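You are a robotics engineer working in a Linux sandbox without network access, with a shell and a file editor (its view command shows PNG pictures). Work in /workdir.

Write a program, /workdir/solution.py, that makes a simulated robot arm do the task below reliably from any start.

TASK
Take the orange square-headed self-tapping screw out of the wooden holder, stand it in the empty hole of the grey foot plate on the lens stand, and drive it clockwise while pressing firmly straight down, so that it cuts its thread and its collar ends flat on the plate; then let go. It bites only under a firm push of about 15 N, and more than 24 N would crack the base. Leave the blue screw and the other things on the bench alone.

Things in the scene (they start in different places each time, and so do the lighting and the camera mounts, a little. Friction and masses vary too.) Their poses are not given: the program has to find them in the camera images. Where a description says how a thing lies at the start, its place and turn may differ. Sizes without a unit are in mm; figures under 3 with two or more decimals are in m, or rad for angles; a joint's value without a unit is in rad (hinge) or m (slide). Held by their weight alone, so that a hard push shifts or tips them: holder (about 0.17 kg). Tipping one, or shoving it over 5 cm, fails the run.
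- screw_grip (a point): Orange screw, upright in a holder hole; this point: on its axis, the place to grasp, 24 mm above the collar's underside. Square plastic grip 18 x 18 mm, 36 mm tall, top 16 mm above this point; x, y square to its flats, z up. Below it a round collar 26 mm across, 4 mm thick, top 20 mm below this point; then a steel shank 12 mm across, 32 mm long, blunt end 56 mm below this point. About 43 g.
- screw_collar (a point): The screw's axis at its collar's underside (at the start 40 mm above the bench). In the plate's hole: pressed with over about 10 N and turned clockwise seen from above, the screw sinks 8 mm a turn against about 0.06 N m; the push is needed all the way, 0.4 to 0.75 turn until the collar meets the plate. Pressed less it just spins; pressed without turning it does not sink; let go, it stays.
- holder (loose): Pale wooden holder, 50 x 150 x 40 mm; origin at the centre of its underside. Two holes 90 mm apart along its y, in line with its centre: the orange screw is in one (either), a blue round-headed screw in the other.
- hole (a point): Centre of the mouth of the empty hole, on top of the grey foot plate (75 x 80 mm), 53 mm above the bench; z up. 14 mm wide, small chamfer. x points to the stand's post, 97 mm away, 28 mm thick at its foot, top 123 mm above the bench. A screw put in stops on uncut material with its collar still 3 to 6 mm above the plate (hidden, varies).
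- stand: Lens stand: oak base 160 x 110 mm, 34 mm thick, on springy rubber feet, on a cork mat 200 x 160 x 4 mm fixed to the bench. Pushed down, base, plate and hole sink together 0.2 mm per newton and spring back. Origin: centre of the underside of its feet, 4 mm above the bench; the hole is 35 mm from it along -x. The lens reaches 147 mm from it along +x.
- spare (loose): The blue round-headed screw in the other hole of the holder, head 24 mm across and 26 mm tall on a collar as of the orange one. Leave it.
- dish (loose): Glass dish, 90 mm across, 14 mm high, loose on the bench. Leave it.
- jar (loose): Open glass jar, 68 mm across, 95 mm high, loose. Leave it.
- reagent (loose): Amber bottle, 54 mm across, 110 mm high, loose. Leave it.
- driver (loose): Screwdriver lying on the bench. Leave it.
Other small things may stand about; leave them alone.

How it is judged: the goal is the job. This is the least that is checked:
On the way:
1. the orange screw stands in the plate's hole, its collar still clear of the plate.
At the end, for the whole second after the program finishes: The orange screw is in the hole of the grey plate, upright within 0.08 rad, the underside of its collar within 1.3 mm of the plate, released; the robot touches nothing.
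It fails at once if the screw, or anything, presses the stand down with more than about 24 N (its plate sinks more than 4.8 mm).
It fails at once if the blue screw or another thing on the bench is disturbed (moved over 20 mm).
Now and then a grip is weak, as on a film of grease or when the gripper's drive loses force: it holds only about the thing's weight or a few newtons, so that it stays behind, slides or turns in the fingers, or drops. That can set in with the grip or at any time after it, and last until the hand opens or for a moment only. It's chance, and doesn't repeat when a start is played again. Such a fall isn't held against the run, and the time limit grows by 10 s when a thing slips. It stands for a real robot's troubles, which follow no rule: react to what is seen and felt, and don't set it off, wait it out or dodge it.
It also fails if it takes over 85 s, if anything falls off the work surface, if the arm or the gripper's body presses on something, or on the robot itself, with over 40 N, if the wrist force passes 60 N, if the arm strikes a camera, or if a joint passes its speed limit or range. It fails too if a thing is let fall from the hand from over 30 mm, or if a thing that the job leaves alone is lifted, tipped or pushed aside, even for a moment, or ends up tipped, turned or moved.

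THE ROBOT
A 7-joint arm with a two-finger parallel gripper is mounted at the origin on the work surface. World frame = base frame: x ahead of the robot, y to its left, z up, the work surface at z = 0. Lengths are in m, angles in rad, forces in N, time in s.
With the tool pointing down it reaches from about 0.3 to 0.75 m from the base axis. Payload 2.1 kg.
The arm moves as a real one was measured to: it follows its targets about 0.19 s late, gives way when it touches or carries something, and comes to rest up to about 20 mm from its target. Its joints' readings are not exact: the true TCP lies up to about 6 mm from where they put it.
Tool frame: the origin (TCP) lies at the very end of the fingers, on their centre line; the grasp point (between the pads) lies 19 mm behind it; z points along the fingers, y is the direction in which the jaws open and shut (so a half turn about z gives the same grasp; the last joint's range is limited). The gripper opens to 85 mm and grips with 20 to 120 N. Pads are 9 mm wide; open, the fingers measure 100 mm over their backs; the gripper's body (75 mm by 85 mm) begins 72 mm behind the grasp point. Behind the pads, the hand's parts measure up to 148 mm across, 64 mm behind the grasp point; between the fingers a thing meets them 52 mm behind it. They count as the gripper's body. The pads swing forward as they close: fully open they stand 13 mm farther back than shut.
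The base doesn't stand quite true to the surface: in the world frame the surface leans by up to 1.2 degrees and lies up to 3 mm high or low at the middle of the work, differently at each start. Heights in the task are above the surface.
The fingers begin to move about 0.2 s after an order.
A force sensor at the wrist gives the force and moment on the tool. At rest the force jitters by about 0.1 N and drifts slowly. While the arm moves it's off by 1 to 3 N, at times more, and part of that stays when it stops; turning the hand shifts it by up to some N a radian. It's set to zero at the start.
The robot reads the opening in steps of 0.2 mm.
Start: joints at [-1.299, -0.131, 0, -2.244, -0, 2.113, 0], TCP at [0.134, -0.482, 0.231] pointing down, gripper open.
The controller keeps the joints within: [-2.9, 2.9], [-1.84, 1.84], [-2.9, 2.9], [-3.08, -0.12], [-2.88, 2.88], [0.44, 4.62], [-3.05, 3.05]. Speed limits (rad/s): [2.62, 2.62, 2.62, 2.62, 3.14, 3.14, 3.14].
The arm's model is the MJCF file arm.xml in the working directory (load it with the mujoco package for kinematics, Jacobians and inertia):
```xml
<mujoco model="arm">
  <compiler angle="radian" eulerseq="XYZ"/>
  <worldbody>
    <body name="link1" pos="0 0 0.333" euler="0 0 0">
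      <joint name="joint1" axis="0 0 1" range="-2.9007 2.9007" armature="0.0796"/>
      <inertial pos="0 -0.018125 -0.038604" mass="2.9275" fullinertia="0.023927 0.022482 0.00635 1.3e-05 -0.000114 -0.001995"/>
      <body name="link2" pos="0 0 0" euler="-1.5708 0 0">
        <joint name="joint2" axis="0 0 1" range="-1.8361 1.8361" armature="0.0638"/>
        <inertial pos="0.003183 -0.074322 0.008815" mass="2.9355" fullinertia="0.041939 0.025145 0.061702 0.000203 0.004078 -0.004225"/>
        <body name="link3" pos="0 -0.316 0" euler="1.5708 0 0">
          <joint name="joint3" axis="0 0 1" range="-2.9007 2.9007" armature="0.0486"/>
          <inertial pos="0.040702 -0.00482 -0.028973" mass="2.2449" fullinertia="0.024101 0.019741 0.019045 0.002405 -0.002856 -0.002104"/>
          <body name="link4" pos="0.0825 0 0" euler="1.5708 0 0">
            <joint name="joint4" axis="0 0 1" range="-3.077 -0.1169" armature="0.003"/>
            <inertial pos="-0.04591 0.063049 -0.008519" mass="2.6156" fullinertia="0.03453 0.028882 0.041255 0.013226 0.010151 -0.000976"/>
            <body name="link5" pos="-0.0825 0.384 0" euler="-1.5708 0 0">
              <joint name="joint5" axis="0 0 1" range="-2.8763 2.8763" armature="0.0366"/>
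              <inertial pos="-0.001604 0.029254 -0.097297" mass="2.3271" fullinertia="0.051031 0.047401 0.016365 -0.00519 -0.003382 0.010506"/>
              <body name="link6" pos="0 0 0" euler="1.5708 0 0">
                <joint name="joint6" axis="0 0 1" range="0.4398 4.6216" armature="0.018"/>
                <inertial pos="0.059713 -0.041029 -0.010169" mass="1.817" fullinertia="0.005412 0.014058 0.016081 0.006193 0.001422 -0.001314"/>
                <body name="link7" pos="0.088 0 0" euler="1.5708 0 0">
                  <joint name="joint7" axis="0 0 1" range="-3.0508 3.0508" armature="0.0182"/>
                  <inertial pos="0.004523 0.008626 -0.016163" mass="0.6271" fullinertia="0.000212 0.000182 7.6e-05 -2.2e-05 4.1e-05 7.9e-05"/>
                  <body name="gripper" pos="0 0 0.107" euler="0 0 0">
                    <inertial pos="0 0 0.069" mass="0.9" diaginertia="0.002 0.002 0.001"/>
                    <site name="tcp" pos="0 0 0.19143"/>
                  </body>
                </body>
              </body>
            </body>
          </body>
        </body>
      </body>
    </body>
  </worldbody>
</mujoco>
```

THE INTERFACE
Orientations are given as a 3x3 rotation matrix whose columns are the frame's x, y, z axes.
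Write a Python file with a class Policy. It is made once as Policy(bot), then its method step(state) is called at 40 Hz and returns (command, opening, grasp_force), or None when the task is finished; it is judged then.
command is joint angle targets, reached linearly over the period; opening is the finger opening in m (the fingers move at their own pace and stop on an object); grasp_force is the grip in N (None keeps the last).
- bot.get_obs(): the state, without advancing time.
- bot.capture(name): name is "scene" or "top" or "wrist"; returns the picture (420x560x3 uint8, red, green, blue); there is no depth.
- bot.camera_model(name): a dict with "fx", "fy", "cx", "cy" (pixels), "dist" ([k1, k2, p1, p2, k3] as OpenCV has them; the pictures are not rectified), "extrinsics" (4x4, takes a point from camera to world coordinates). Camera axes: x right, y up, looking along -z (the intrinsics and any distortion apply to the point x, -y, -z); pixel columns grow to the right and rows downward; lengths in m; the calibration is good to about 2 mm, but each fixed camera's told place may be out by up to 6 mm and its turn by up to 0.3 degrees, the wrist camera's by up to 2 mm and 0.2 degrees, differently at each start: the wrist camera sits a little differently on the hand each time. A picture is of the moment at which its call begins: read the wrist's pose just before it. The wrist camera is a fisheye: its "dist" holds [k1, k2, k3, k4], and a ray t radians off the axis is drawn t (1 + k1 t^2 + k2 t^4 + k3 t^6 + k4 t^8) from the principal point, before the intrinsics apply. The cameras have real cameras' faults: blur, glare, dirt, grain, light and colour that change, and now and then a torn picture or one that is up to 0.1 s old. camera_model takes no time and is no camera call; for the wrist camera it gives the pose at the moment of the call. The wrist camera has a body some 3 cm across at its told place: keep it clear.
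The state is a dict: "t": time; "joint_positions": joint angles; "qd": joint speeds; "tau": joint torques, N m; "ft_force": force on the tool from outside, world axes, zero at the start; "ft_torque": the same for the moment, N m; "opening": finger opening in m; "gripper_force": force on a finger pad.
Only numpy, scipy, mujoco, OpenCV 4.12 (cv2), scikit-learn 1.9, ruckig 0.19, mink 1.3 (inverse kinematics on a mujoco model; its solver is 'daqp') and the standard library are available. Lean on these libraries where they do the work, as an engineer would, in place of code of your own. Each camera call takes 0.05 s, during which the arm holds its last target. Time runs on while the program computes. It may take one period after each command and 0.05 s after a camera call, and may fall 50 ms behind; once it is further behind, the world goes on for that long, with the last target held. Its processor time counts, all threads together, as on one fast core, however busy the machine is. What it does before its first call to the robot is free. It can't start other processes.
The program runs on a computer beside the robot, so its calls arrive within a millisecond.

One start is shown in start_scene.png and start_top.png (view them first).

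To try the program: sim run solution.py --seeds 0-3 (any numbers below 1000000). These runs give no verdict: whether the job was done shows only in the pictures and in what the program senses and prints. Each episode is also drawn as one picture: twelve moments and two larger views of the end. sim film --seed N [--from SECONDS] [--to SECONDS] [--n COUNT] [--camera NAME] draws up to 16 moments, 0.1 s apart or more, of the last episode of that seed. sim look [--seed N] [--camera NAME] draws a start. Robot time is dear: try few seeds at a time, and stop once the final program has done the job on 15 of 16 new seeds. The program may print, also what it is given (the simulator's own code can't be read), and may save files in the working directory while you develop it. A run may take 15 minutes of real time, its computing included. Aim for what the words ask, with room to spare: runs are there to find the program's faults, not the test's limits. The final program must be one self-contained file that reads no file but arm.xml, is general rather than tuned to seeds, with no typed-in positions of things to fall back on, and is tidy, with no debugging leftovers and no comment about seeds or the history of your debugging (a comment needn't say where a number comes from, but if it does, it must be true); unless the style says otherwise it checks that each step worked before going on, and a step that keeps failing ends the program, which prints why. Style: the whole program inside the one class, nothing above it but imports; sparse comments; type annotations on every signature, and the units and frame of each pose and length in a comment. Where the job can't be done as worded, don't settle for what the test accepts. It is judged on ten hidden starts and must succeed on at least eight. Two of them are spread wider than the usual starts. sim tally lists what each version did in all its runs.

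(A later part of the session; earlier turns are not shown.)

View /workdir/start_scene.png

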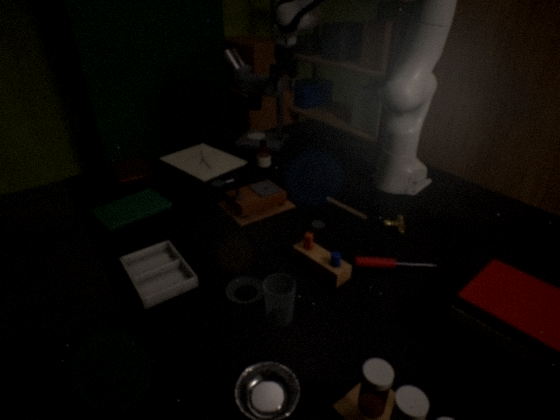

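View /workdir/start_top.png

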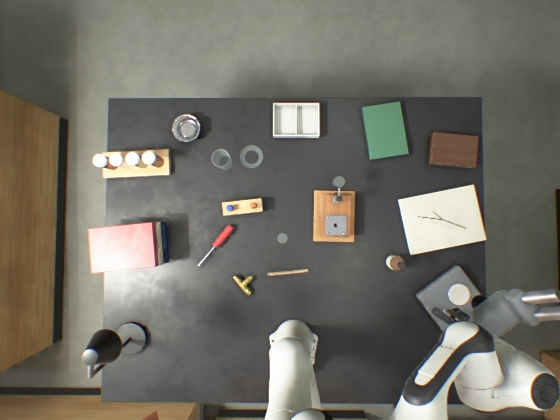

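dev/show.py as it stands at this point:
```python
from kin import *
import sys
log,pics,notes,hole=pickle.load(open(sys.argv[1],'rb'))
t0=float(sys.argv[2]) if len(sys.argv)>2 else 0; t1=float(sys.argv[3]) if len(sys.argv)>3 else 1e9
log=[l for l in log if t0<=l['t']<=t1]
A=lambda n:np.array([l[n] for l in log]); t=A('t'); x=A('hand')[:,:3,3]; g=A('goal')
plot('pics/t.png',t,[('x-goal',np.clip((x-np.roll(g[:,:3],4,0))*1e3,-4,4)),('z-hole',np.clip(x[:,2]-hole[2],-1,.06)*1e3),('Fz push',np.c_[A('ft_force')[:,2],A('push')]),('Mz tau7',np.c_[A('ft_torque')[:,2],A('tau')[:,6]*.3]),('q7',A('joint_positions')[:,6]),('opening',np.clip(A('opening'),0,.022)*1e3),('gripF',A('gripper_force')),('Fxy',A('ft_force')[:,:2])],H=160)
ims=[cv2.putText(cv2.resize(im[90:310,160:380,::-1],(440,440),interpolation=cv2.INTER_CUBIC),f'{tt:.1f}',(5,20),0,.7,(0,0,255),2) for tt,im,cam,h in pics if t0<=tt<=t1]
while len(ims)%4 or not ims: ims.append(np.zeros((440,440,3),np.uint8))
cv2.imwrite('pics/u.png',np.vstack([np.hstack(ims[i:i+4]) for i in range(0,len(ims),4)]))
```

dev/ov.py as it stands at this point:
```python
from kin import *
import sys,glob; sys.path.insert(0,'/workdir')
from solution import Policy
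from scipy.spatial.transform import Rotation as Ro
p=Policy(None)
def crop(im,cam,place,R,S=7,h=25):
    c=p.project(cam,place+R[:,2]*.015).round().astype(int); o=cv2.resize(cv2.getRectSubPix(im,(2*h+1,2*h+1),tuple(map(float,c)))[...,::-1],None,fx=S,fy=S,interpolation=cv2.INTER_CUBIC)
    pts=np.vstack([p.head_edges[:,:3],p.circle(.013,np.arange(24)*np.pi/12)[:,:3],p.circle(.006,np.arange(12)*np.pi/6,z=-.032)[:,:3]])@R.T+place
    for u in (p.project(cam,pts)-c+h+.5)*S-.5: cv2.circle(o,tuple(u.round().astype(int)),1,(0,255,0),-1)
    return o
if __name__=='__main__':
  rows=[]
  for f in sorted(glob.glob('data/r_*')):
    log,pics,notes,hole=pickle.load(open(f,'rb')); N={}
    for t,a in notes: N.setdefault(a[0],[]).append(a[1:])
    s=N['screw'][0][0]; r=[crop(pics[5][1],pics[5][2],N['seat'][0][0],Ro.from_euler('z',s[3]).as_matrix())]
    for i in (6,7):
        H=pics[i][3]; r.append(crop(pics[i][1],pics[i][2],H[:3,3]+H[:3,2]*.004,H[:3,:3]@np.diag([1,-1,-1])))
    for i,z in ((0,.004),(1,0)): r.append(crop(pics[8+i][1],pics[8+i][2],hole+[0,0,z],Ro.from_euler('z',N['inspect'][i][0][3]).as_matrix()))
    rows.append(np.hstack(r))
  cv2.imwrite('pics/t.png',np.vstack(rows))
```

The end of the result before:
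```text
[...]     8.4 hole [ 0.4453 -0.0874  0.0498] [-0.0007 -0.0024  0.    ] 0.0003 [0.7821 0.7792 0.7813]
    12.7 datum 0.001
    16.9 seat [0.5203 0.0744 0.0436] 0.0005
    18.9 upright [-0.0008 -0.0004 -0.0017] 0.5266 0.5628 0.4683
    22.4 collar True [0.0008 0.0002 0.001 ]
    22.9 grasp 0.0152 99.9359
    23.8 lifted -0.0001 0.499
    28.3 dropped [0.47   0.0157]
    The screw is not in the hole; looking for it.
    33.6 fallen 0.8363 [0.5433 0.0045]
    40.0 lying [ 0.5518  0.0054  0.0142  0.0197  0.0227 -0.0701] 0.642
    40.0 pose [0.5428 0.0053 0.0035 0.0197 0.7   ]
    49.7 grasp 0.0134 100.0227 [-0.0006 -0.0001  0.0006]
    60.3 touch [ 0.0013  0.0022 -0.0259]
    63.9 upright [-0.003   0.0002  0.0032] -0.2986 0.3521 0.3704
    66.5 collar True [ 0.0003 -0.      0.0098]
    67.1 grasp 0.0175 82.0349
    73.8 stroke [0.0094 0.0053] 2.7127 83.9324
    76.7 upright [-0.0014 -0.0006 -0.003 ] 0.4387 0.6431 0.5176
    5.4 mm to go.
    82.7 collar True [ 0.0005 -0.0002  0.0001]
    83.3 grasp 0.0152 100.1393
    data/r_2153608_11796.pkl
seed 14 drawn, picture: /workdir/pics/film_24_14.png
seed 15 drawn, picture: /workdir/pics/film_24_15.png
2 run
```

```bash
cd /workdir; python dev/show.py data/r_2153561* 35 85; cp pics/u.png pics/u0.png; cp pics/t.png pics/t0.png; python dev/show.py data/r_2153608* 33 85; sim film --seed 15 --from 44 --to 68 --n 12
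```

View /workdir/pics/u0.png

View /workdir/pics/u.png

View /workdir/pics/t.png

View /workdir/pics/film_24_15.png

```text
picture: /workdir/pics/part_0_15.png
```

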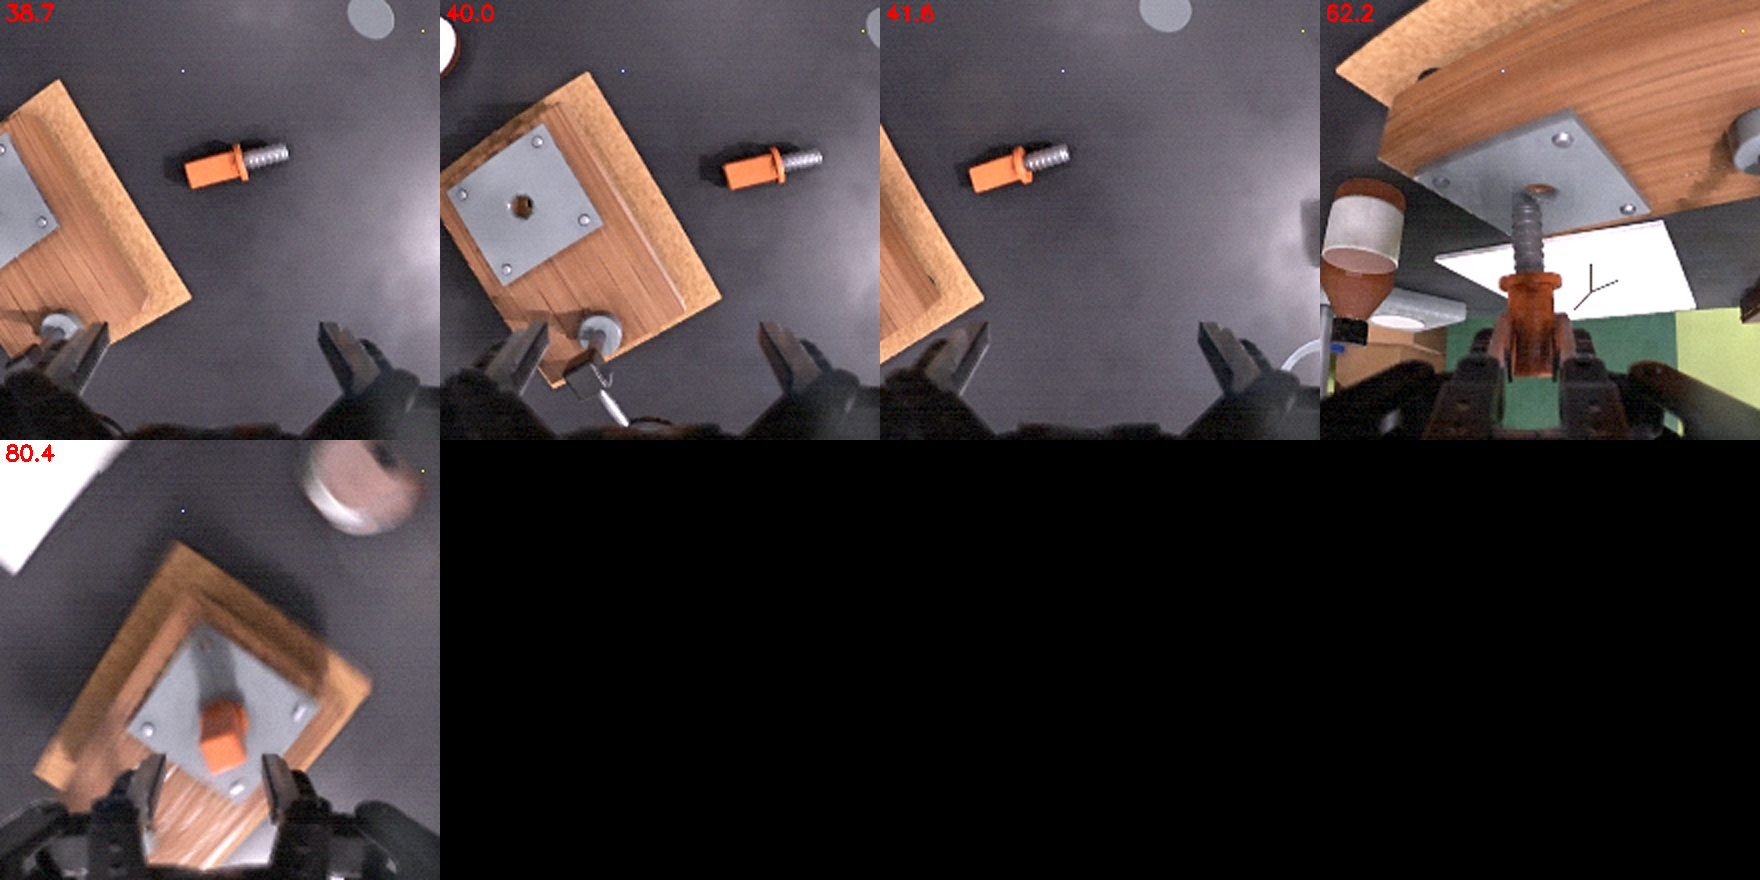

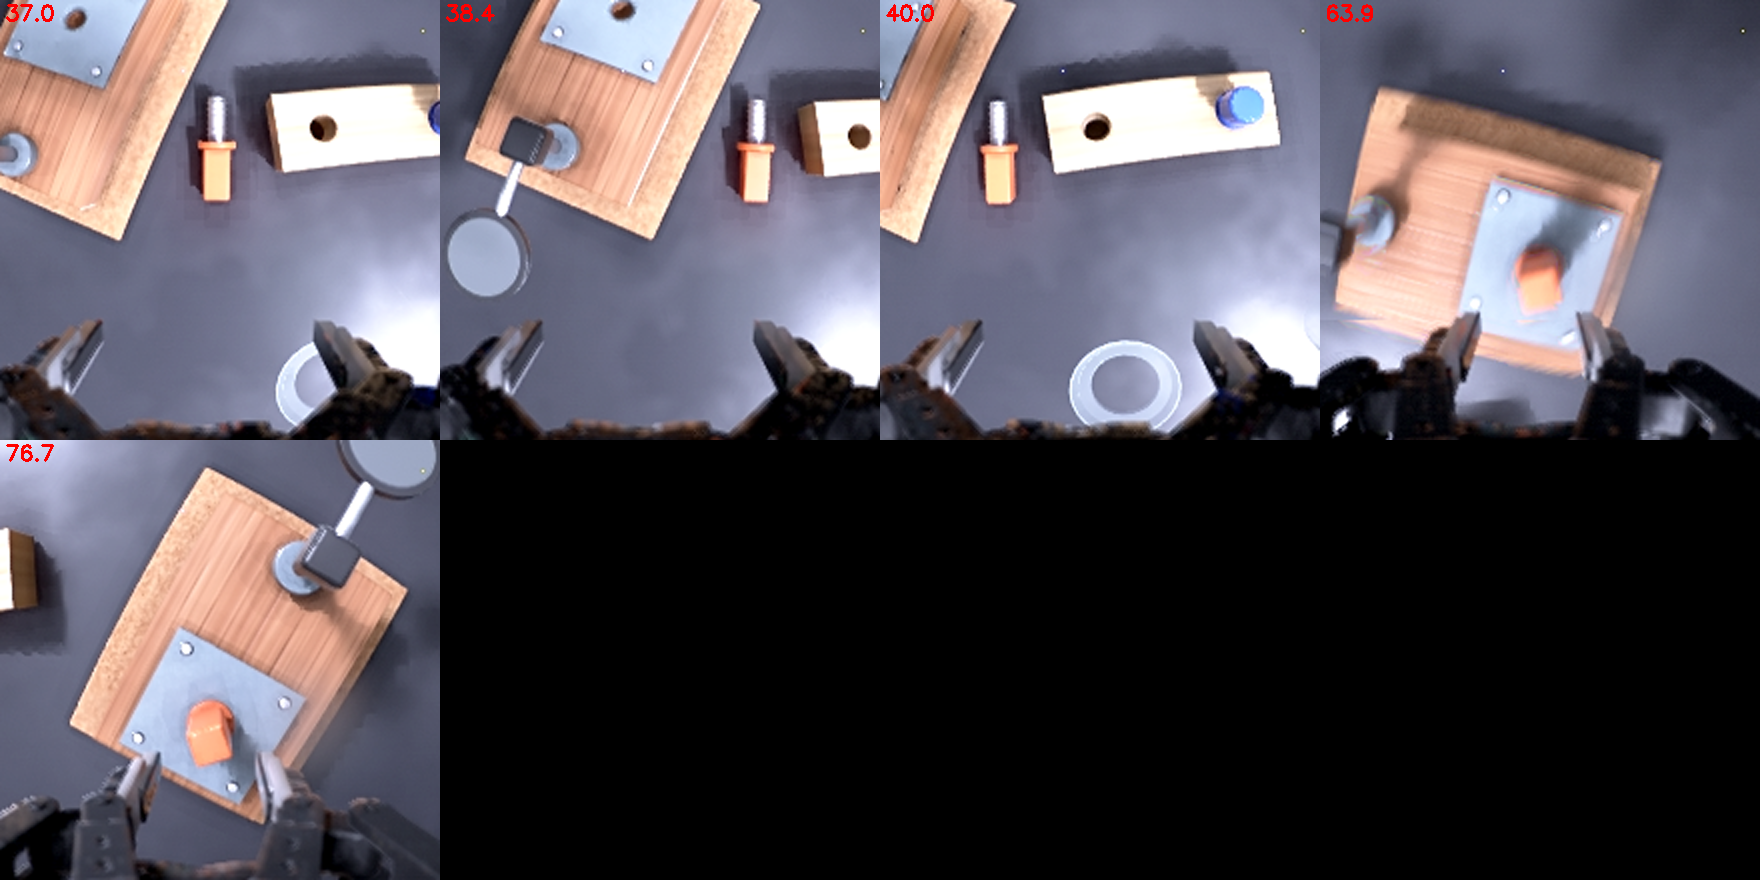

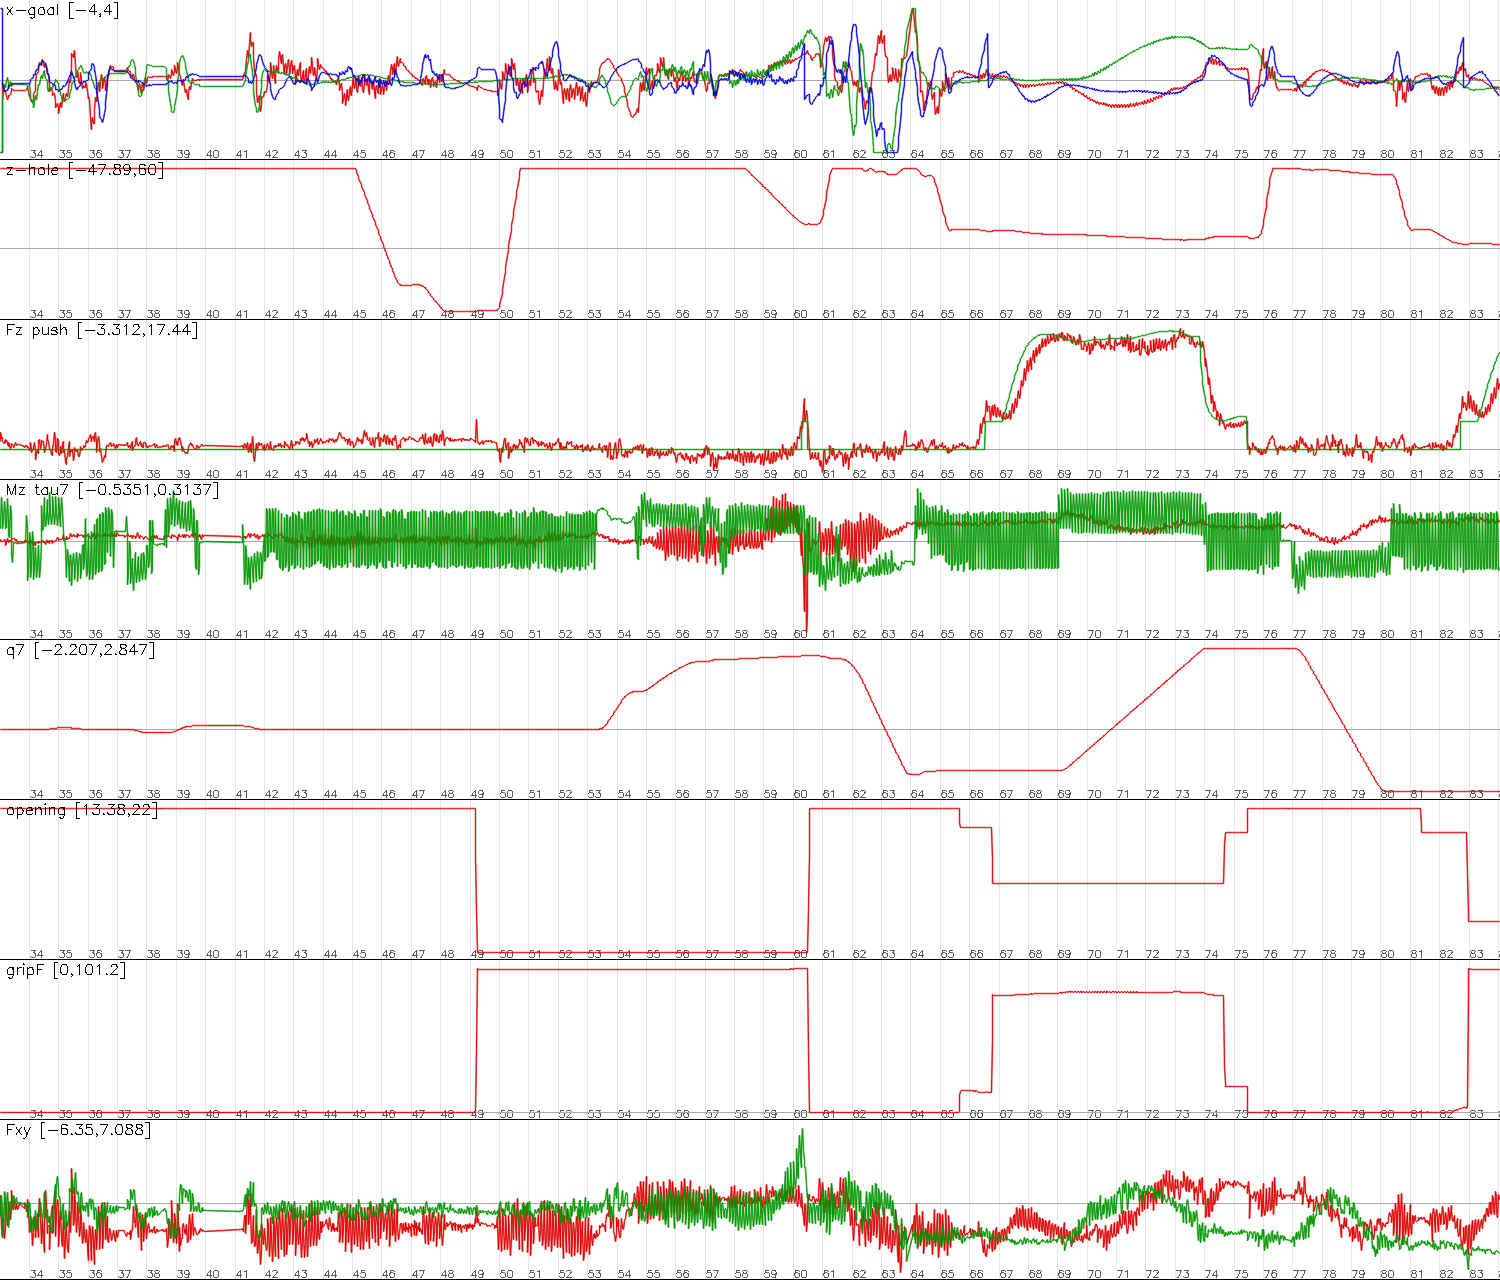

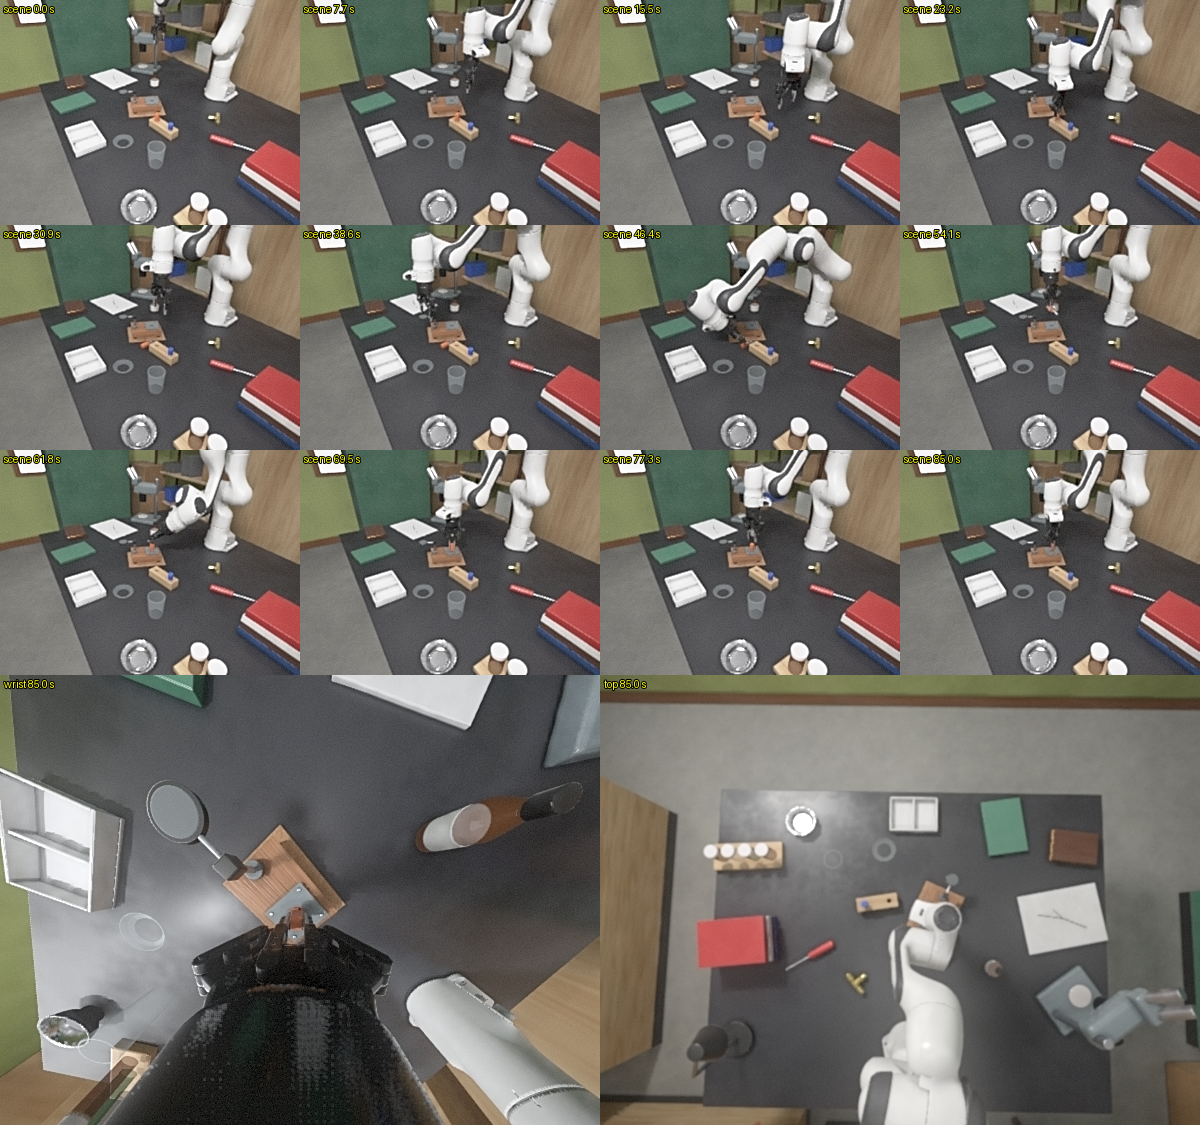

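```bash
cd /workdir; cat > dev/t3.py <<'E'
from ov import *
import time
log,pics,notes,hole=pickle.load(open(glob.glob('data/r_2153561*')[0],'rb'))
t,im,cam,H=[x for x in pics if 62<x[0]<63][0]; v=dict(image=im,cam=cam,hand=H,edges=p.edge_map(im)); V=[v,p.without_shadows(v)]
t0=time.time(); r=p.best_fit(lambda x:p.held_score(V,x[:,:1],x[:,1:]),np.array([.004,-1.01]),[.008,.2],[.001,.02]); print(r)
o=np.vstack([p.rectangle(0.0375, 0.04), p.circle(0.0072, np.arange(16) * np.pi / 8)])
for vv in V:
    f=p.fit_outline(vv,o,np.r_[hole,.39],.01); print(f,f[0][:3]-hole,time.time()-t0)
f=p.fit_outline(v,o,np.r_[hole,.39],.01)
out=cv2.resize(im[90:310,160:380,::-1],None,fx=4,fy=4,interpolation=cv2.INTER_CUBIC)
T=H[:3,:3]@Ro.from_rotvec([0,r[0][1],0]).as_matrix()@np.diag([1,-1,-1]); pl=H[:3,3]-p.PIVOT*H[:3,2]-T[:,2]*(.018+r[0][0]); print('tip-hole',pl-T[:,2]*.032-hole)
P=np.vstack([o[:,:3]@p.about_z(f[0][3]).T+f[0][:3],np.vstack([p.head_edges[:,:3],p.round_edges[:,:3]*[-1,1,1]])@T.T+pl])
for u in (p.project(cam,P)-[160,90]+.5)*4: cv2.circle(out,tuple(u.astype(int)),1,(0,255,0),-1)
cv2.imwrite('pics/t.png',out)
l=[l for l in log if l['t']<76.7][-1]; H=l['hand']; T=H[:3,:3]@Ro.from_rotvec([0,r[0][1],0]).as_matrix()@np.diag([1,-1,-1]); print('inserted tip', H[:3,3]-p.PIVOT*H[:3,2]-T[:,2]*(.05+r[0][0])-hole, 'mouth level',H[:3,3]-p.PIVOT*H[:3,2]-T[:,2]*(.03+r[0][0])-hole)
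E
python dev/t3.py
```

View /workdir/pics/t.png

```text
(array([ 0.0048, -0.9817]), np.float64(0.4846349874636807))
(array([ 0.4812, -0.2586,  0.059 ,  0.3019]), np.float64(0.5790507923784897)) [0.0037 0.0043 0.0018] 0.0547785758972168
(array([ 0.4827, -0.2511,  0.0616,  0.3119]), np.float64(0.4781824318723113)) [0.0052 0.0118 0.0044] 0.08754611015319824
tip-hole [-0.0005 -0.0018  0.0062]
inserted tip [ 0.0043 -0.0003 -0.0203] mouth level [ 0.0042 -0.0003 -0.0003]
```

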